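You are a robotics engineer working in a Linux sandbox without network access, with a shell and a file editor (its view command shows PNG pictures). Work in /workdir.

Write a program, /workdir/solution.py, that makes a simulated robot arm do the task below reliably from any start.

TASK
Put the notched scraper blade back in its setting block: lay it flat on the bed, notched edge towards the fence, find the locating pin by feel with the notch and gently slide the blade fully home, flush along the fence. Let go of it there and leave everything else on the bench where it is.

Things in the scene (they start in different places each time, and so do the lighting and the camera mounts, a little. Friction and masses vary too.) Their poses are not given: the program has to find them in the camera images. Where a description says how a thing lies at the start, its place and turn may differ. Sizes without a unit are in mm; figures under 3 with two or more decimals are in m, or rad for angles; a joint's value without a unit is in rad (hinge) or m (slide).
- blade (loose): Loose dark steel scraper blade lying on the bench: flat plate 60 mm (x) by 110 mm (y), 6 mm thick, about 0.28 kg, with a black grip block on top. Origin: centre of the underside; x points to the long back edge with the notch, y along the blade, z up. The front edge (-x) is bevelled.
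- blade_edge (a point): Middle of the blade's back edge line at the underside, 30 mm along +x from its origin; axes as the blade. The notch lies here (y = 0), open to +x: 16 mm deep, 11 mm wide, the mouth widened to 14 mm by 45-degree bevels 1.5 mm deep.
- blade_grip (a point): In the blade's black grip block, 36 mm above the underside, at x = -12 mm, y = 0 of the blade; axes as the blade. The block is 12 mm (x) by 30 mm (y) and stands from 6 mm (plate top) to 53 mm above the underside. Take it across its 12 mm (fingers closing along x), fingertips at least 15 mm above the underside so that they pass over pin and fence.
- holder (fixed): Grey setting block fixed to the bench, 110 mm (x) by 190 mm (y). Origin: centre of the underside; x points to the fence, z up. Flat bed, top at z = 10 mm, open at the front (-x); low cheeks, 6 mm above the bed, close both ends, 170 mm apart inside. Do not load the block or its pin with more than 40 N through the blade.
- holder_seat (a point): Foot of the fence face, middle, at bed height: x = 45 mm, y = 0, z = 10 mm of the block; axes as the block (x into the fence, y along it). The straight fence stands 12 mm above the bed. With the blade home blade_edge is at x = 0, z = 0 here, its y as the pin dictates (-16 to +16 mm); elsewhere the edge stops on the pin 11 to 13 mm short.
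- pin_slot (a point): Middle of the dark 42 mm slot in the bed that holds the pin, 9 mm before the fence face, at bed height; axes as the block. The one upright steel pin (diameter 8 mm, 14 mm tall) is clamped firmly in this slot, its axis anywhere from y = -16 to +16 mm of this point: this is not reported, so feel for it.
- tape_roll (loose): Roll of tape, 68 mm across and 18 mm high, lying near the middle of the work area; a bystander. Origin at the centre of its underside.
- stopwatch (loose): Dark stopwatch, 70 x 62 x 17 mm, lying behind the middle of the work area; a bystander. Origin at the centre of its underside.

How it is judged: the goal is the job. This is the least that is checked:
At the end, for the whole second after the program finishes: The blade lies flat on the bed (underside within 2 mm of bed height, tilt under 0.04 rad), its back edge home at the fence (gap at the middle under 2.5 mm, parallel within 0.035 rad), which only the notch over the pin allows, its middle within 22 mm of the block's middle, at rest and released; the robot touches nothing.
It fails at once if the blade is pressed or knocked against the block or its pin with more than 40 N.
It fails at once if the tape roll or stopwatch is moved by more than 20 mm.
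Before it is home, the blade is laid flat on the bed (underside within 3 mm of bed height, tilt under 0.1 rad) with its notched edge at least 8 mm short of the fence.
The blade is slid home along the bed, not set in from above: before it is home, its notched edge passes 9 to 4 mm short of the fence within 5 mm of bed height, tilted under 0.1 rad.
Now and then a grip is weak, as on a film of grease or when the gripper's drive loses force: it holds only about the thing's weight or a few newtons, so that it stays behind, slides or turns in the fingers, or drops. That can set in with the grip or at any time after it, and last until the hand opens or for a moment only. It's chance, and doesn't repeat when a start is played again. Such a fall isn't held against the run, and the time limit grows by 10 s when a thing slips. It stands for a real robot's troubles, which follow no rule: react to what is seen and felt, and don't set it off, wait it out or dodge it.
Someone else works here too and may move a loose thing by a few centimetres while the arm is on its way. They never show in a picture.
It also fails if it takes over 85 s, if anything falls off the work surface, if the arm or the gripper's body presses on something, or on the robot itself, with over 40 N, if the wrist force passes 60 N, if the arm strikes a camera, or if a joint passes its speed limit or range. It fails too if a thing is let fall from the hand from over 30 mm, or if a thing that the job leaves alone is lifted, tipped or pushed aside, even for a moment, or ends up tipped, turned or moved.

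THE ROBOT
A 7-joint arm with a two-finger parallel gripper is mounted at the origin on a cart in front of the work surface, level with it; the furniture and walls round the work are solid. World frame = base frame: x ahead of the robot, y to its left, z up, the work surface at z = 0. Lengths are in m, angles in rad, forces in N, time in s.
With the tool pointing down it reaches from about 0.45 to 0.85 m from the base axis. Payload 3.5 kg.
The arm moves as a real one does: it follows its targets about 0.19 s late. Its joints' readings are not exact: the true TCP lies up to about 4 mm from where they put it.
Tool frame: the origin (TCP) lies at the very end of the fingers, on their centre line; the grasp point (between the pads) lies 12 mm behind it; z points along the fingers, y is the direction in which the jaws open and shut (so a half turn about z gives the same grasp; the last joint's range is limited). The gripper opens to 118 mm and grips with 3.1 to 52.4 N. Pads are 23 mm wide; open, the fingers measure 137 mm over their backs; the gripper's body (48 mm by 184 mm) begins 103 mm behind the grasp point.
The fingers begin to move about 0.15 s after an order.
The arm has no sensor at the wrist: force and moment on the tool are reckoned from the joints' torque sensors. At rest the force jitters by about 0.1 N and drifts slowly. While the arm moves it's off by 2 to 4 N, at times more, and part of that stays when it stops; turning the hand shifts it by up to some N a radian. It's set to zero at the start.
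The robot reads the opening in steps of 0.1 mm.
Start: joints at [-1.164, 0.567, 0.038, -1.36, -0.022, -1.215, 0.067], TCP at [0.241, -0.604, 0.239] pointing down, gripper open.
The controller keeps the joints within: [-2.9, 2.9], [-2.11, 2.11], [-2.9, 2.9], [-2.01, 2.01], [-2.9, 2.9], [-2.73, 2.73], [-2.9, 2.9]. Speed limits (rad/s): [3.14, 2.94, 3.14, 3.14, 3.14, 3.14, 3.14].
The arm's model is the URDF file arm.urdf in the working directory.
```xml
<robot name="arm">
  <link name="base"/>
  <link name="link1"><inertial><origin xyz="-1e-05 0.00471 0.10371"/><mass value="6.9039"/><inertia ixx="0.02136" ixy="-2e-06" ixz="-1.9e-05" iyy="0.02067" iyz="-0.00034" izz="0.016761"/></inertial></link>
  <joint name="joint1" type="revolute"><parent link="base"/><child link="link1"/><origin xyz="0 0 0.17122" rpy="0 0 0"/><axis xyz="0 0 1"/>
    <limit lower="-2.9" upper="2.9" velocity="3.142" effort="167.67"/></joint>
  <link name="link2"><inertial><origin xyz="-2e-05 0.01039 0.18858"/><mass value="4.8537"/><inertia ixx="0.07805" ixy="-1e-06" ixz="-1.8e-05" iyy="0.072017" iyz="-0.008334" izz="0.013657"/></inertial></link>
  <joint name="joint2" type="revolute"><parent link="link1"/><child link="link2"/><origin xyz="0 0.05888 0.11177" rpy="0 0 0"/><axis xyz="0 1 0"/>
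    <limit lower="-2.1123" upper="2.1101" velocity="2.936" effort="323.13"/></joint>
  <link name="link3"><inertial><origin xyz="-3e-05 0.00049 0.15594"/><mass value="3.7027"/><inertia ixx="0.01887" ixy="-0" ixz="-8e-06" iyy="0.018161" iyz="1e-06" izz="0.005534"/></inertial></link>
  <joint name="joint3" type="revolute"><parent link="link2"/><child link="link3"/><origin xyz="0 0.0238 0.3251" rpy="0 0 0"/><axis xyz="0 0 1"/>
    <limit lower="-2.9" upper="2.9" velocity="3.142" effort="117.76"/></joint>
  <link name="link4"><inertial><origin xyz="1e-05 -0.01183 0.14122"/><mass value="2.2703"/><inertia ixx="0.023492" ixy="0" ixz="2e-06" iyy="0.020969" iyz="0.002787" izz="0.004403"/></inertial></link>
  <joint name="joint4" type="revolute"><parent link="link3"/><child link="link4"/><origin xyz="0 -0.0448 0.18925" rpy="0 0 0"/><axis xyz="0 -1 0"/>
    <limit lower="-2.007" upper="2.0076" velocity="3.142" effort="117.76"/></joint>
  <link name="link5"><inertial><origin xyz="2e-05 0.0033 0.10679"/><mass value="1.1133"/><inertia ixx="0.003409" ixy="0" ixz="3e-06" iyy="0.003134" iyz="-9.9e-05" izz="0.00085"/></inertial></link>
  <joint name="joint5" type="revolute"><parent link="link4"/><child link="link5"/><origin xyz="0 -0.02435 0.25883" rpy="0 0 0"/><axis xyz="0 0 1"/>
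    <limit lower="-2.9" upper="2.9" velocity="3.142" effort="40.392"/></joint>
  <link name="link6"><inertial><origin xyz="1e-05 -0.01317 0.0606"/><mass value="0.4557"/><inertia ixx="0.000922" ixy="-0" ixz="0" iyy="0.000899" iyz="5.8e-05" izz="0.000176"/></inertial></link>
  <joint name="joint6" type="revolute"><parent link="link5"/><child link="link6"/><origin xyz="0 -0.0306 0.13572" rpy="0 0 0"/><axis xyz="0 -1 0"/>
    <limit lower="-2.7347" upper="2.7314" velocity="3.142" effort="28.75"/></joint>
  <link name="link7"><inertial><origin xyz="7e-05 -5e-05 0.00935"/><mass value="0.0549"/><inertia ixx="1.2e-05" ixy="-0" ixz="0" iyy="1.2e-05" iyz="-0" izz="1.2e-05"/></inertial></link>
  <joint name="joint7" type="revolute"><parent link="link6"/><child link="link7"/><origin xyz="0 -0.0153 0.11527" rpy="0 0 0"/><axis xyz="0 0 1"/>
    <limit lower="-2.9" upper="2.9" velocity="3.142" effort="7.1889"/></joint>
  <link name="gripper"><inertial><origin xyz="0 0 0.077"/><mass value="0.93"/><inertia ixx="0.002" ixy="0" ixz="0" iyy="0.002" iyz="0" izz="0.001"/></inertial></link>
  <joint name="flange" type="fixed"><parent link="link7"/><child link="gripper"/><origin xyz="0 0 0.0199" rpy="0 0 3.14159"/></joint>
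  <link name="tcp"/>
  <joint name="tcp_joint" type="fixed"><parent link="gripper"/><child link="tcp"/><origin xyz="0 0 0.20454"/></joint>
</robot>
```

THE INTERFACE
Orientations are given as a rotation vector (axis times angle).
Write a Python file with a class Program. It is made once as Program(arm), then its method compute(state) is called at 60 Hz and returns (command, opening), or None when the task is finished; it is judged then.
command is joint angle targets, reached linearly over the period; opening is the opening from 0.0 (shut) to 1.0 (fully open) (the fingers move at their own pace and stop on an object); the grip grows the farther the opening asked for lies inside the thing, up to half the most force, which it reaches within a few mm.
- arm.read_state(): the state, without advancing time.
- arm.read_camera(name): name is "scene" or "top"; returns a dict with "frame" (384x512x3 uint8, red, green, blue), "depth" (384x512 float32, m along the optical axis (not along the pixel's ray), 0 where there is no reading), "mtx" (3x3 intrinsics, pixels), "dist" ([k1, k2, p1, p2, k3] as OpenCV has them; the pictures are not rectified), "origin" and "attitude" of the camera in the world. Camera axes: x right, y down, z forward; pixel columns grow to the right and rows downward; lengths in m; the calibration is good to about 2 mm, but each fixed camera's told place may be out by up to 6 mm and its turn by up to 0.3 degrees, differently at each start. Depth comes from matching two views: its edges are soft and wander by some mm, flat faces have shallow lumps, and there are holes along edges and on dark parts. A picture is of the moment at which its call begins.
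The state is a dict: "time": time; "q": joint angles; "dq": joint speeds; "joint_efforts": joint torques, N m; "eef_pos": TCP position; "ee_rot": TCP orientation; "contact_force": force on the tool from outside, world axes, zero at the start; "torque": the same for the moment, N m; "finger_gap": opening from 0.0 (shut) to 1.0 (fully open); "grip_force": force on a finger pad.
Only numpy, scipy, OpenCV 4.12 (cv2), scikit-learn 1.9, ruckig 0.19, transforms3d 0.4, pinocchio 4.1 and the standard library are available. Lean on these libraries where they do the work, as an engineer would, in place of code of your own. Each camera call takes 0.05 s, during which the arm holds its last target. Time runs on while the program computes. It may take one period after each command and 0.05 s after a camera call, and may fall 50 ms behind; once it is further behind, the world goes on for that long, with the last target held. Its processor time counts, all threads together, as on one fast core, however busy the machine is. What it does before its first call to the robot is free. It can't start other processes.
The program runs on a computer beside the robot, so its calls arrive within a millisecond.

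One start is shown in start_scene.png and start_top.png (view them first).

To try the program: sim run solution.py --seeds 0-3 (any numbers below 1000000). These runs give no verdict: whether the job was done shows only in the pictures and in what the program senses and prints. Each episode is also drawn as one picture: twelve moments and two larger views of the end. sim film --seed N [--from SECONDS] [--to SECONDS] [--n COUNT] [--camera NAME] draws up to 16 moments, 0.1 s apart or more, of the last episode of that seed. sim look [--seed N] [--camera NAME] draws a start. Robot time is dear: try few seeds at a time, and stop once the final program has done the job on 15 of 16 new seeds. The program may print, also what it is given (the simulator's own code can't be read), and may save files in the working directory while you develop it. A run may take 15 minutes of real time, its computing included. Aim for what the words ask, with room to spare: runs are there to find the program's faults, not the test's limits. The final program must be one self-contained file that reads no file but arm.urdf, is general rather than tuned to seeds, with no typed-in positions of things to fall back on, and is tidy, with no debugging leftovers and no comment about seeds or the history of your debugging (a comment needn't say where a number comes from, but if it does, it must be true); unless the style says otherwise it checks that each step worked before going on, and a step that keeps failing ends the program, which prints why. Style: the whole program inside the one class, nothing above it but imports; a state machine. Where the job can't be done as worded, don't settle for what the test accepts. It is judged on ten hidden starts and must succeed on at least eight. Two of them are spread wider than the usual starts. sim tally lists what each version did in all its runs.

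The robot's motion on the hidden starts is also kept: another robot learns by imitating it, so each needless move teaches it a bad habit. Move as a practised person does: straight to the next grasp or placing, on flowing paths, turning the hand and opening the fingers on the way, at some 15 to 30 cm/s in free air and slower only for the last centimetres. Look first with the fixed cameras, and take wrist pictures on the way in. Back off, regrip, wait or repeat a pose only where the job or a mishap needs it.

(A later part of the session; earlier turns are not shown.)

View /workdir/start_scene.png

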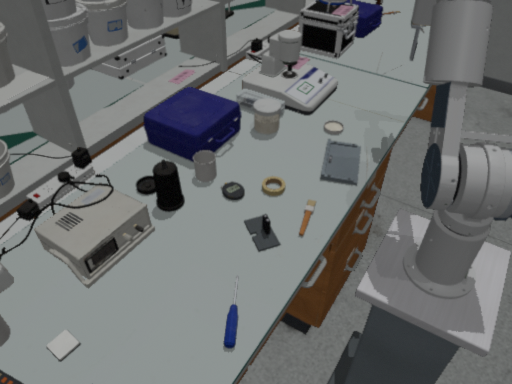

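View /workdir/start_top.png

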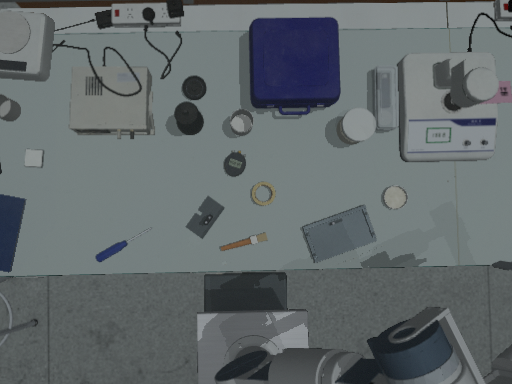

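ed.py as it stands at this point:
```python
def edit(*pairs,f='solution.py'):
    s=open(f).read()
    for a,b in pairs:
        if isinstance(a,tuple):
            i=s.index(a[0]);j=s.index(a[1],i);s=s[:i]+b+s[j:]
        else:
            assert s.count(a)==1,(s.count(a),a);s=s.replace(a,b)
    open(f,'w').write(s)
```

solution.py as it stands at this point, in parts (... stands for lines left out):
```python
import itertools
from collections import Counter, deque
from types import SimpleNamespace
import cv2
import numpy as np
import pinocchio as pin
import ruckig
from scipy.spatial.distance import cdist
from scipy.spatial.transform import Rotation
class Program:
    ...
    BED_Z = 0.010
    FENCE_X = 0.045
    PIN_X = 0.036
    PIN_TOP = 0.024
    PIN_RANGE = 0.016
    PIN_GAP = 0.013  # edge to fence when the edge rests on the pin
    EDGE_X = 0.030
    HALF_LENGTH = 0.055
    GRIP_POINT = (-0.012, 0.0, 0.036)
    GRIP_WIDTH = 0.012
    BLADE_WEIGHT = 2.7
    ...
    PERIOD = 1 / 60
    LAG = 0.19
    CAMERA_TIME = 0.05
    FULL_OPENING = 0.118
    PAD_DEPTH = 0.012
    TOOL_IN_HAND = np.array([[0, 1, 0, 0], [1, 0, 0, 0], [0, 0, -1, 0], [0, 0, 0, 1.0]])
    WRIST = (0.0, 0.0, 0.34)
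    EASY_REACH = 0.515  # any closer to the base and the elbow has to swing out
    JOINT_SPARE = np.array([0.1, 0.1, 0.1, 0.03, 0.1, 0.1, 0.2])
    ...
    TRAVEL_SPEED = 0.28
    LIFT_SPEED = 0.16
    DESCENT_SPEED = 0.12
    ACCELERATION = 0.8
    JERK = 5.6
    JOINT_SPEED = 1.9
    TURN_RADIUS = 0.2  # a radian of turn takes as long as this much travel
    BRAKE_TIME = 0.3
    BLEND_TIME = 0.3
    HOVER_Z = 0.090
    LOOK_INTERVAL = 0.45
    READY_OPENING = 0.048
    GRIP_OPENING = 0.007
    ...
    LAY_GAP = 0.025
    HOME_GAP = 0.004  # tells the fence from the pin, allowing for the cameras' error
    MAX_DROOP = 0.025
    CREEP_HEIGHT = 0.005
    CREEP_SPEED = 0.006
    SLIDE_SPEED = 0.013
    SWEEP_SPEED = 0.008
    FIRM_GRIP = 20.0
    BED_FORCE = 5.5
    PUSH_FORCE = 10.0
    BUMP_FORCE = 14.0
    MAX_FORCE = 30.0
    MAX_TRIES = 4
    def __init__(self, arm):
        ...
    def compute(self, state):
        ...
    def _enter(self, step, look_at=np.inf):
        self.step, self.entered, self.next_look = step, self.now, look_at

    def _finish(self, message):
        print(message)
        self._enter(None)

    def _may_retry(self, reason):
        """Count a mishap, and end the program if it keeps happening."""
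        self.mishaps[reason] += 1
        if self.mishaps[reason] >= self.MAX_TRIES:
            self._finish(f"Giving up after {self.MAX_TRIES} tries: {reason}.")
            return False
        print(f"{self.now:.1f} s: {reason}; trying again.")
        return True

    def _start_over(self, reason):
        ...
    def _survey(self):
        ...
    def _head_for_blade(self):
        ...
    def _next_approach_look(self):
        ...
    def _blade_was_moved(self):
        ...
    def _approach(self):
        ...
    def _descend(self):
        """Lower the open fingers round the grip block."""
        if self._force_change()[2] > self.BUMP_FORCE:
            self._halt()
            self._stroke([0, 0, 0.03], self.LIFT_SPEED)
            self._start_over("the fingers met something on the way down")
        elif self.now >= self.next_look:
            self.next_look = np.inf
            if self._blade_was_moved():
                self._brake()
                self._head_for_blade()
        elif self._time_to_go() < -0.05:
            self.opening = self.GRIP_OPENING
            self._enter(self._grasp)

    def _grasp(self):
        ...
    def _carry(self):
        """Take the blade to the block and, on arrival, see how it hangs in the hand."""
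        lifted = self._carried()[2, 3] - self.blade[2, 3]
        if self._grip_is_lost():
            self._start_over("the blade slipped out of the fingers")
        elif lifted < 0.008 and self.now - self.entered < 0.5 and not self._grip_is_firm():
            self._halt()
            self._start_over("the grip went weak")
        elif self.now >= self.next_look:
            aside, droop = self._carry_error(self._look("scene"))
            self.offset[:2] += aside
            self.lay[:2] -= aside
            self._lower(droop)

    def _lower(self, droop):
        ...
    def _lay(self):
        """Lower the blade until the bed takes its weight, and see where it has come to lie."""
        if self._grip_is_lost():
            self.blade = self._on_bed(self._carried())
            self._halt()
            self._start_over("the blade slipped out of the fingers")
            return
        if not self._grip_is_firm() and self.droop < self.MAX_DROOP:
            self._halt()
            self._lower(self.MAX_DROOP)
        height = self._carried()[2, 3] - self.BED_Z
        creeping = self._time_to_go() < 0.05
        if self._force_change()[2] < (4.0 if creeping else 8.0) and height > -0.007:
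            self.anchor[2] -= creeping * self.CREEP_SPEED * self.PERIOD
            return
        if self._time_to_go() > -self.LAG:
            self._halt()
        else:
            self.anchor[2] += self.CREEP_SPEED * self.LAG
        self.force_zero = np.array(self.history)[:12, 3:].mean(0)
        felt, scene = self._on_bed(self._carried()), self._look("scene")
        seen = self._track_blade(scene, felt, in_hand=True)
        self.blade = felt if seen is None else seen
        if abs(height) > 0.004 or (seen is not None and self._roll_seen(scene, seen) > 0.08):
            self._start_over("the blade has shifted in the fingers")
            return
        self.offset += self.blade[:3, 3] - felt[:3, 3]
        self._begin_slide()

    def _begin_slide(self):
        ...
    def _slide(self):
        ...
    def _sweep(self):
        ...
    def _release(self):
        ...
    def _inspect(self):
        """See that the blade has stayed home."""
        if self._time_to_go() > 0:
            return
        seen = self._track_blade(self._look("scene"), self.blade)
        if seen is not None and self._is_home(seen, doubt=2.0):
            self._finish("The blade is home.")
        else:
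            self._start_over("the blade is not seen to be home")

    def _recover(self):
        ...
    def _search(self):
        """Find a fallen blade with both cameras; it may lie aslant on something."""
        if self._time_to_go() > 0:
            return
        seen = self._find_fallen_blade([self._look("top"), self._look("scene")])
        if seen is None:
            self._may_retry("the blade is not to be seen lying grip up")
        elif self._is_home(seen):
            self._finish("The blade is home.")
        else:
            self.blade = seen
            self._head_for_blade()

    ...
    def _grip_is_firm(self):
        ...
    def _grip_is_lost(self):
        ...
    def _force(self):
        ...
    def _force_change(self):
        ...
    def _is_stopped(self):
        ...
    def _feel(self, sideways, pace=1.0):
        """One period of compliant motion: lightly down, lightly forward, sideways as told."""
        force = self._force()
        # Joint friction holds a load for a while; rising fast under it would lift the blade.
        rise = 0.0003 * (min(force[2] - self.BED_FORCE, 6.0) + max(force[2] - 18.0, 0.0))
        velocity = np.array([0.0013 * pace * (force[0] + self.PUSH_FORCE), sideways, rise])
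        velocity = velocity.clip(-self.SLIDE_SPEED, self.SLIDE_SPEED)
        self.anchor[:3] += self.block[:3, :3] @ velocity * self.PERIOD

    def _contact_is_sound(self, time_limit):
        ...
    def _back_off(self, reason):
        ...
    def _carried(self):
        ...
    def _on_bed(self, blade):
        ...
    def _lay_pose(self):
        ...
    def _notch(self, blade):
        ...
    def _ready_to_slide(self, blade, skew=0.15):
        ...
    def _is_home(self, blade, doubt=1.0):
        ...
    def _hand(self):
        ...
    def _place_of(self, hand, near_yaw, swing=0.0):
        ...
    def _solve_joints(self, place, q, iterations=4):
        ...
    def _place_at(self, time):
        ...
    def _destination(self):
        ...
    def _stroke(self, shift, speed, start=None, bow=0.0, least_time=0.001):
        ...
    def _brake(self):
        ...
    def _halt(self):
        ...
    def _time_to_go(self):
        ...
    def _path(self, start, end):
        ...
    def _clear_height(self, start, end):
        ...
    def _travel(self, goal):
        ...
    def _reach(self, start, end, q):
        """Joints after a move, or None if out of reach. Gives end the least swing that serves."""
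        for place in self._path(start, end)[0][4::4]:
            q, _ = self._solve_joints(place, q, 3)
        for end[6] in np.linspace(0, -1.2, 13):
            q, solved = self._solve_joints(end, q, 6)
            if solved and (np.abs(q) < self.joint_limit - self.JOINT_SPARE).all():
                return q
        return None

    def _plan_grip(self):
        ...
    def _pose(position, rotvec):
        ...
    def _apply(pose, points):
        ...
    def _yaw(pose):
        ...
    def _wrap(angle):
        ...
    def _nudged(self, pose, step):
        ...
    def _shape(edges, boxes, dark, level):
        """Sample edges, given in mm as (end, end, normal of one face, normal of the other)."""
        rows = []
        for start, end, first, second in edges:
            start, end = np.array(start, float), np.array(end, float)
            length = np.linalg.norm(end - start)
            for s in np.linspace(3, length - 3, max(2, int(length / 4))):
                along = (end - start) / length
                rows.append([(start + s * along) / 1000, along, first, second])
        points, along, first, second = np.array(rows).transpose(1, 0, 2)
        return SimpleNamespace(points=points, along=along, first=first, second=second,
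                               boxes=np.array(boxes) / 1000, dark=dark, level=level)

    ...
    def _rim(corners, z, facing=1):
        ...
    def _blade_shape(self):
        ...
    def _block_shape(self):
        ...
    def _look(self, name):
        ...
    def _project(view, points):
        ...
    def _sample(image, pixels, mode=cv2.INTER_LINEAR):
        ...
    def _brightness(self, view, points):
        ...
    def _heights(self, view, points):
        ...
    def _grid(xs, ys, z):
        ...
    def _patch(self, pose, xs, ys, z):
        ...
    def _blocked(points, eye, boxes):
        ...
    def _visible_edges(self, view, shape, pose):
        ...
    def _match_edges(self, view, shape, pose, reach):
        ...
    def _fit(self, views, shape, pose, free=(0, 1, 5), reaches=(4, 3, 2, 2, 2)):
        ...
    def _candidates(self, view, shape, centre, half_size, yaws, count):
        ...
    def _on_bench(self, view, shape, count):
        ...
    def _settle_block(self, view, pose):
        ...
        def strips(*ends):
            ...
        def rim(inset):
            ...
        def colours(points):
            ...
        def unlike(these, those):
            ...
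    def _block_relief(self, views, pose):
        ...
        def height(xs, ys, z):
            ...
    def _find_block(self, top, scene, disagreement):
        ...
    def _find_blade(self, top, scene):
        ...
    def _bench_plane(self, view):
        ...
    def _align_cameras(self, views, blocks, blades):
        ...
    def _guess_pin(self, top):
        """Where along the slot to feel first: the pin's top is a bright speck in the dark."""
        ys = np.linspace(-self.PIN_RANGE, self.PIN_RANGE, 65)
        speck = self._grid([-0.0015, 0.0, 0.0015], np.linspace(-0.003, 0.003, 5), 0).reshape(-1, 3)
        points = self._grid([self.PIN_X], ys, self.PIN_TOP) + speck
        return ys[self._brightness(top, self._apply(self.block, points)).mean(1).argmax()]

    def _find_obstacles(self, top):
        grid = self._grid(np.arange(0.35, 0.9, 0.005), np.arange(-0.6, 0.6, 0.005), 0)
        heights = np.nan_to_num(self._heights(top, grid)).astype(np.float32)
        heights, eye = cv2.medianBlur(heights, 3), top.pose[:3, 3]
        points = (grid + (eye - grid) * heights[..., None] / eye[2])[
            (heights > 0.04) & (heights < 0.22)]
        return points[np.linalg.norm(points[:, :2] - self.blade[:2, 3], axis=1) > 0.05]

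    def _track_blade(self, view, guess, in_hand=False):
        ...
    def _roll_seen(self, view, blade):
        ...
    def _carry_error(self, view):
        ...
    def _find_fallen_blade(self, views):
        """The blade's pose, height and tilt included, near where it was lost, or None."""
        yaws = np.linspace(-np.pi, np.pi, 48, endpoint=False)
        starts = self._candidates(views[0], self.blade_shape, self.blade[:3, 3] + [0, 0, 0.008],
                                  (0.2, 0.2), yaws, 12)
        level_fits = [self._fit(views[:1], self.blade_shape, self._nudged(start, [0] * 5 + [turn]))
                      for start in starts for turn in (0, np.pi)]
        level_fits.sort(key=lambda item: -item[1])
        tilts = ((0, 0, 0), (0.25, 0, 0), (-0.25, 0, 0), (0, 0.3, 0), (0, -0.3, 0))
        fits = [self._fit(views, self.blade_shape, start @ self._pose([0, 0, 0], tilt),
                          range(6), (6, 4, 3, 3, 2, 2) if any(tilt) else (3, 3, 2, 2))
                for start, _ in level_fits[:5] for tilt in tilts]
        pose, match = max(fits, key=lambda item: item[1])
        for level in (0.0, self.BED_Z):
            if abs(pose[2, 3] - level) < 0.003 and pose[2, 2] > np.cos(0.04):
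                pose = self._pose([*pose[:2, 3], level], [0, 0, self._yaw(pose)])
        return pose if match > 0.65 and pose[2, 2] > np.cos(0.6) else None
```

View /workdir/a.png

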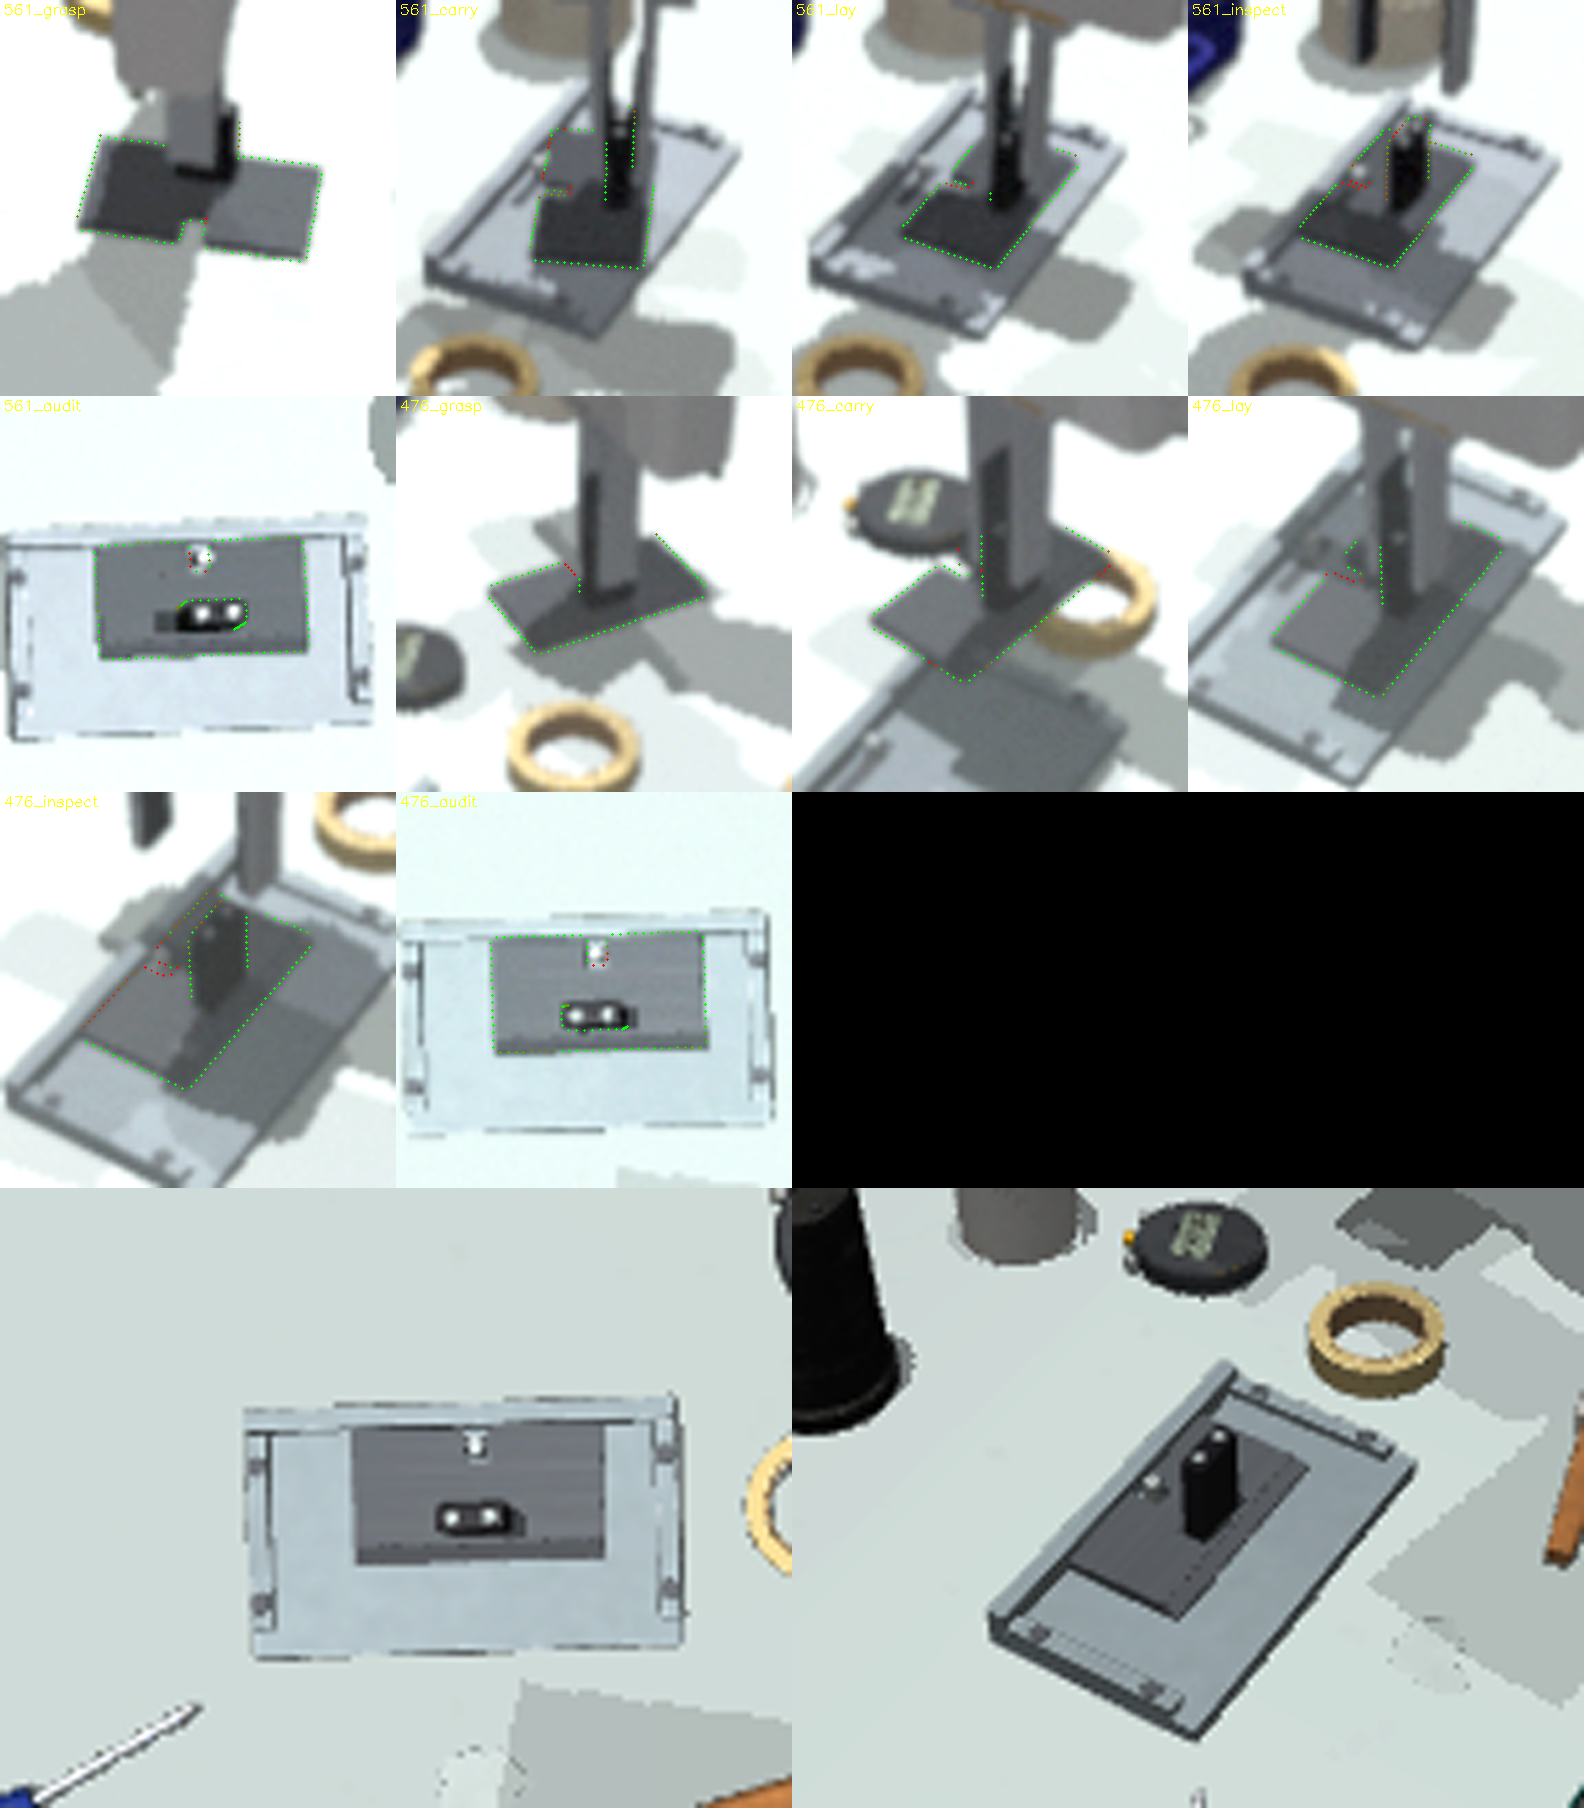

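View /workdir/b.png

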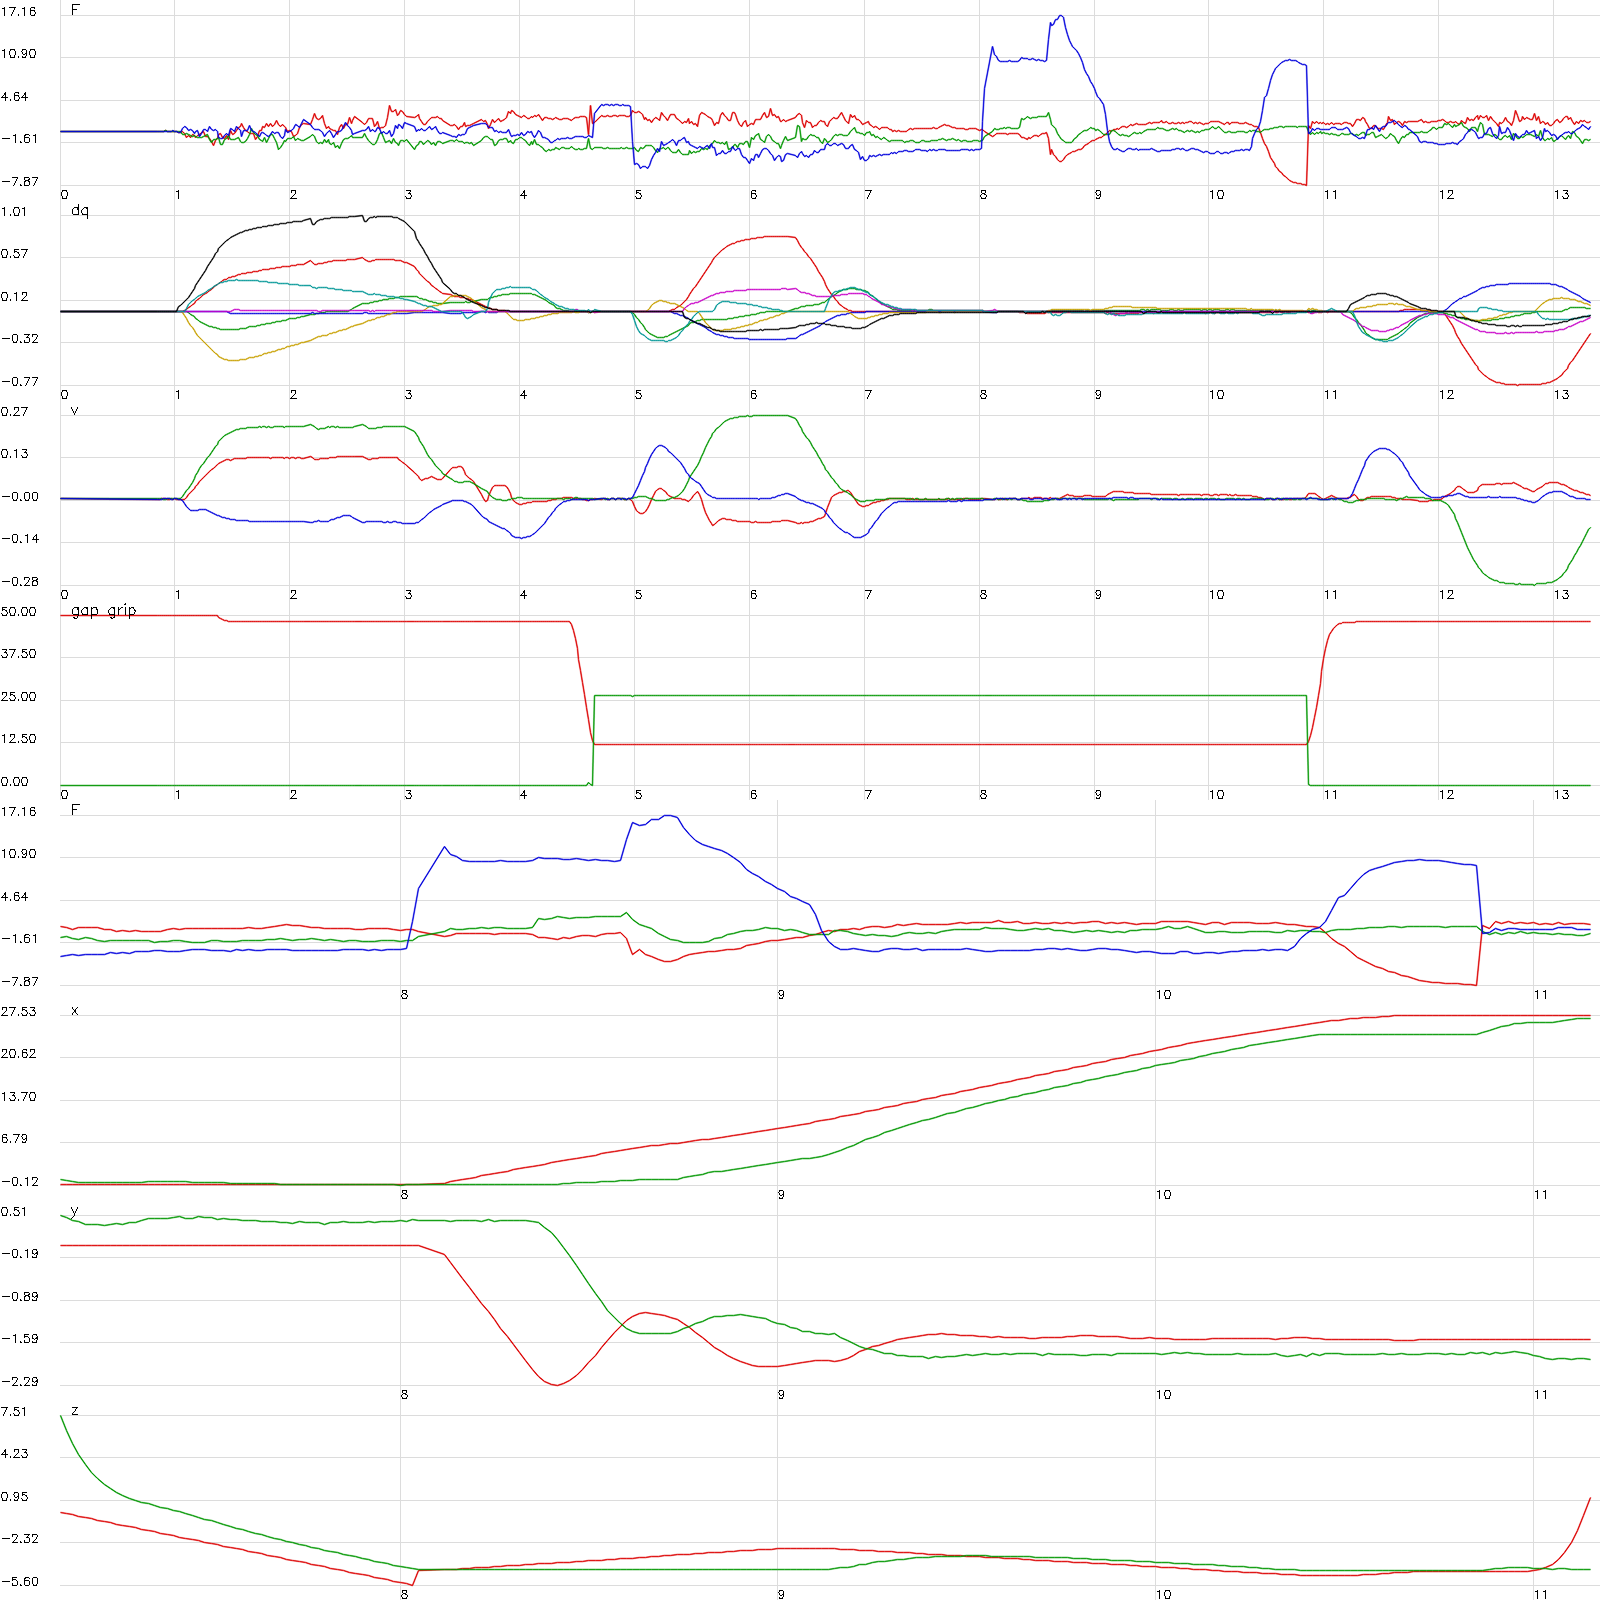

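```bash
cd /workdir; python - <<'E'
from ed import edit
edit(("0.0003 * (min(force[2] - self.BED_FORCE, 6.0) + max(force[2] - 18.0, 0.0))","0.00045 * (min(force[2] - self.BED_FORCE, 2.0) + max(force[2] - 15.0, 0.0))"),
('''            self._stroke([0, 0, 0.03], self.LIFT_SPEED)
            self._start_over("the fingers met something on the way down")
''','''            self._start_over("the fingers met something on the way down")
            self._stroke([0, 0, 0.03], self.LIFT_SPEED)
'''),
("            self._lower(droop)\n","            self._lower(droop if self._grip_is_firm() else max(droop, self.MAX_DROOP))\n"),
('''        seen = self._track_blade(scene, felt, in_hand=True)
''','''        support = self.arm.read_state()["contact_force"][2] - self.force_zero[2]
        if height > 0.004 and support < 2.0:
            return  # only a jolt in the force reading: the blade is still in the air
        seen = self._track_blade(scene, felt, in_hand=True)
'''),
('''        for end[6] in np.linspace(0, -1.2, 13):
''','''        for swing in np.linspace(0, -1.2, 13):
            end[6] = swing
'''),
("pose[2, 2] > np.cos(0.04)","pose[2, 2] > np.cos(0.065)"),
('''doubt=2.0):
            self._finish("The blade is home.")''','''doubt=2.0):
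            self._report_home(seen)'''),
('''            self._finish("The blade is home.")''','''            self._report_home(seen)'''),
('''    def _may_retry(''','''    def _report_home(self, blade):
        gap, y = self._notch(blade)
        self._finish(f"The blade is home: seen {1000 * gap:.1f} mm from the fence, "
                     f"{1000 * y:+.0f} mm from the block's middle.")

    def _may_retry('''),
('''normal of the other)."""''','''normal of the other).

        Boxes are the solid parts, which hide edges; level is the height of the outline in m.
        """'''),
('''    def _find_obstacles(self, top):
''','''    def _find_obstacles(self, top):
        """Points on the things, the blade aside, that are tall enough to be in the way."""
'''))
E
sim run solution.py --seeds 2000-2007 | grep -v drawn
```

```text
seed 2000: ran (15.25 s, 0.8 s of it while the program computed)
  peaks (forces smoothed over 0.04 s; joint_speed as a share of its limit): {'wrist_N': 21.23, 'joint_speed': 0.22}; upsets: ['blade was moved 18 mm at 3.9 s']
  printed:
    4.0 s: the blade has been moved; following it.
    The blade is home: seen -0.5 mm from the fence, -13 mm from the block's middle.
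seed 2001: ran (15.94 s, 0.71 s of it while the program computed)
  peaks (forces smoothed over 0.04 s; joint_speed as a share of its limit): {'wrist_N': 18.94, 'joint_speed': 0.58}
  printed:
    The blade is home: seen -1.6 mm from the fence, +5 mm from the block's middle.
seed 2002: ran (14.87 s, 0.95 s of it while the program computed)
  peaks (forces smoothed over 0.04 s; joint_speed as a share of its limit): {'wrist_N': 20.36, 'joint_speed': 0.24}
  printed:
    The blade is home: seen -1.0 mm from the fence, -5 mm from the block's middle.
seed 2003: ran (14.82 s, 0.67 s of it while the program computed)
  peaks (forces smoothed over 0.04 s; joint_speed as a share of its limit): {'wrist_N': 13.95, 'joint_speed': 0.18}
  printed:
    The blade is home: seen -0.5 mm from the fence, +7 mm from the block's middle.
seed 2004: ran (14.32 s, 0.73 s of it while the program computed)
  peaks (forces smoothed over 0.04 s; joint_speed as a share of its limit): {'wrist_N': 16.17, 'joint_speed': 0.45}; upsets: ['blade was moved 35 mm at 3.6 s']
  printed:
    3.7 s: the blade has been moved; following it.
    The blade is home: seen -1.0 mm from the fence, -1 mm from the block's middle.
seed 2005: ran (13.45 s, 0.7 s of it while the program computed)
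  peaks (forces smoothed over 0.04 s; joint_speed as a share of its limit): {'wrist_N': 19.83, 'joint_speed': 0.38}; upsets: ['blade was moved 27 mm at 2.3 s']
  printed:
    2.7 s: the blade has been moved; following it.
    The blade is home: seen -1.2 mm from the fence, -3 mm from the block's middle.
seed 2006: ran (13.26 s, 0.66 s of it while the program computed)
  peaks (forces smoothed over 0.04 s; joint_speed as a share of its limit): {'wrist_N': 18.31, 'joint_speed': 0.55}; upsets: ['blade was moved 24 mm at 2.6 s']
  printed:
    2.7 s: the blade has been moved; following it.
    The blade is home: seen -1.3 mm from the fence, +11 mm from the block's middle.
seed 2007: ran (15.02 s, 0.86 s of it while the program computed)
  peaks (forces smoothed over 0.04 s; joint_speed as a share of its limit): {'wrist_N': 12.39, 'joint_speed': 0.25}; upsets: ['blade was moved 34 mm at 3.5 s']
  printed:
    3.6 s: the blade has been moved; following it.
    The blade is home: seen -0.8 mm from the fence, -7 mm from the block's middle.
8 run
```

```bash
cd /workdir; sim run solution.py --seeds 2008-2015 | grep -v drawn; python - <<'E'
import cv2,glob,numpy as np
T=[]
for s in range(2000,2016):
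    g=glob.glob(f'pics/*_{s}.png')
    if not g: print('no pic',s);continue
    f=cv2.resize(cv2.imread(g[0])[820:1050,780:1050],(486,414),interpolation=cv2.INTER_CUBIC);cv2.putText(f,str(s),(4,16),0,.6,(0,255,255));T.append(f)
T+=[T[0]*0]*(-len(T)%4);cv2.imwrite('a.png',np.vstack([np.hstack(T[i:i+4]) for i in range(0,len(T),4)]))
E
```

View /workdir/a.png

```text
seed 2008: ran (14.84 s, 0.56 s of it while the program computed)
  peaks (forces smoothed over 0.04 s; joint_speed as a share of its limit): {'wrist_N': 22.88, 'joint_speed': 0.36}
  printed:
    The blade is home: seen -0.2 mm from the fence, +2 mm from the block's middle.
seed 2009: ran (13.68 s, 0.77 s of it while the program computed)
  peaks (forces smoothed over 0.04 s; joint_speed as a share of its limit): {'wrist_N': 17.22, 'joint_speed': 0.36}; upsets: ['blade was moved 31 mm at 2.2 s']
  printed:
    2.3 s: the blade has been moved; following it.
    The blade is home: seen -0.8 mm from the fence, -12 mm from the block's middle.
seed 2010: ran (13.47 s, 0.59 s of it while the program computed)
  peaks (forces smoothed over 0.04 s; joint_speed as a share of its limit): {'wrist_N': 9.41, 'joint_speed': 0.56}
  printed:
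    The blade is home: seen -0.5 mm from the fence, -8 mm from the block's middle.
seed 2011: ran (15.32 s, 0.73 s of it while the program computed)
  peaks (forces smoothed over 0.04 s; joint_speed as a share of its limit): {'wrist_N': 12.3, 'joint_speed': 0.6}; upsets: ['blade was moved 30 mm at 3.8 s']
  printed:
    4.1 s: the blade has been moved; following it.
    The blade is home: seen -1.9 mm from the fence, -1 mm from the block's middle.
seed 2012: ran (12.46 s, 0.61 s of it while the program computed)
  peaks (forces smoothed over 0.04 s; joint_speed as a share of its limit): {'wrist_N': 20.36, 'joint_speed': 0.4}
  printed:
    The blade is home: seen -0.9 mm from the fence, +6 mm from the block's middle.
seed 2013: ran (14.33 s, 0.55 s of it while the program computed)
  peaks (forces smoothed over 0.04 s; joint_speed as a share of its limit): {'wrist_N': 13.74, 'joint_speed': 0.4}; upsets: ['blade was moved 24 mm at 3.3 s']
  printed:
    3.4 s: the blade has been moved; following it.
    The blade is home: seen -0.9 mm from the fence, -3 mm from the block's middle.
seed 2014: ran (14.08 s, 0.68 s of it while the program computed)
  peaks (forces smoothed over 0.04 s; joint_speed as a share of its limit): {'wrist_N': 17.96, 'joint_speed': 0.43}; upsets: ['blade was moved 28 mm at 2.1 s']
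  printed:
    2.3 s: the blade has been moved; following it.
    The blade is home: seen 0.0 mm from the fence, +12 mm from the block's middle.
seed 2015: ran (15.26 s, 0.84 s of it while the program computed)
  peaks (forces smoothed over 0.04 s; joint_speed as a share of its limit): {'wrist_N': 14.25, 'joint_speed': 0.55}; upsets: ['blade was moved 31 mm at 3.9 s']
  printed:
    4.1 s: the blade has been moved; following it.
    The blade is home: seen -1.6 mm from the fence, +15 mm from the block's middle.
8 run
```

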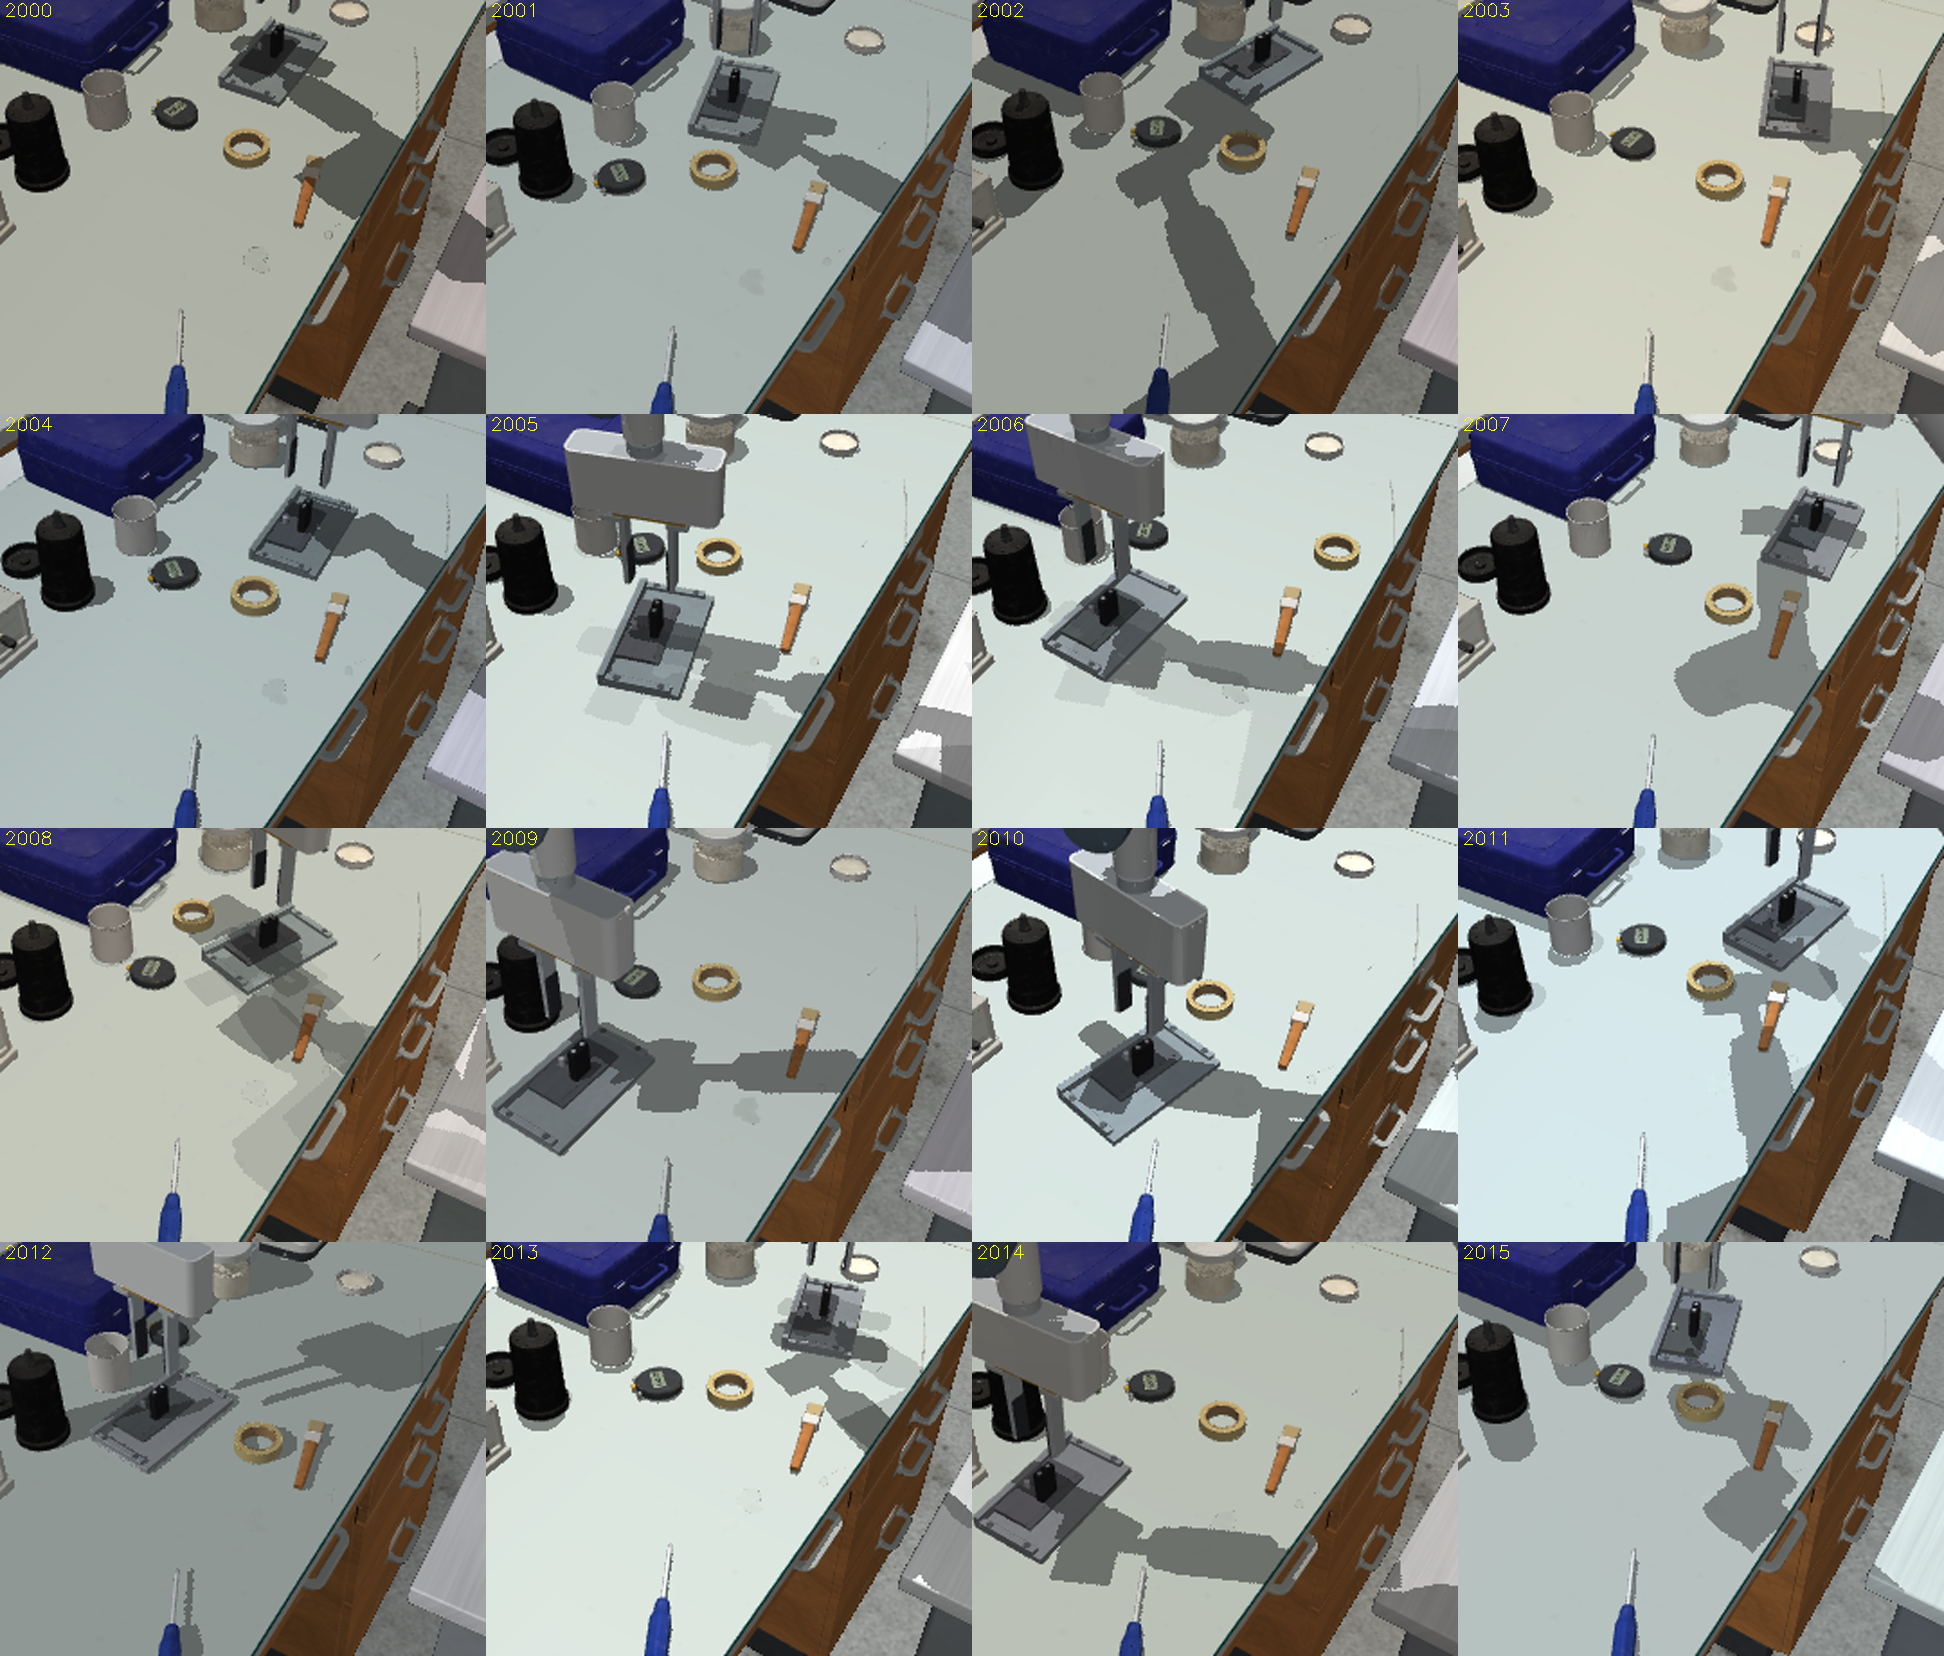

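```bash
cd /workdir; sim tally | tail -30; python -c "
import ast;t=ast.parse(open('solution.py').read());print([type(n).__name__ for n in t.body])"; grep -n -i -E 'seed|dbg|debug|pickle|open\(' solution.py; wc -l solution.py; mkdir -p scratch; mv *.txt *.out a.png b.png c.png o?.png all_*.png data $(ls *.py | grep -v '^solution.py$') scratch/; ls
```

```text
version 1, grab.py: 12 runs, on seeds 0-11; peak wrist force 0 N, highest fall 0 mm, largest shift of a thing to be left alone 0 mm
version 2, probe.py: 2 runs, on seeds 0-1; peak wrist force 36 N, highest fall 0 mm, largest shift of a thing to be left alone 0 mm
version 3, dev.py: 4 runs, on seeds 0-3; peak wrist force 21 N, highest fall 0 mm, largest shift of a thing to be left alone 0 mm
version 4, dev_wrongpin.py: 4 runs, on seeds 0-3; peak wrist force 24 N, highest fall 0 mm, largest shift of a thing to be left alone 0 mm
version 5, dev_drop.py: 6 runs, on seeds 1,4-8; peak wrist force 17 N, highest fall 39 mm, largest shift of a thing to be left alone 4 mm
version 6, dev.py: 8 runs, on seeds 100-107; peak wrist force 19 N, highest fall 0 mm, largest shift of a thing to be left alone 0 mm
version 7, solution.py as it stands: 16 runs, on seeds 2000-2015; peak wrist force 23 N, highest fall 0 mm, largest shift of a thing to be left alone 0 mm
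['Import', 'ImportFrom', 'ImportFrom', 'Import', 'Import', 'Import', 'Import', 'ImportFrom', 'ImportFrom', 'ClassDef']
1064 solution.py
arm.urdf
pics
scratch
solution.py
start_scene.png
start_top.png
```

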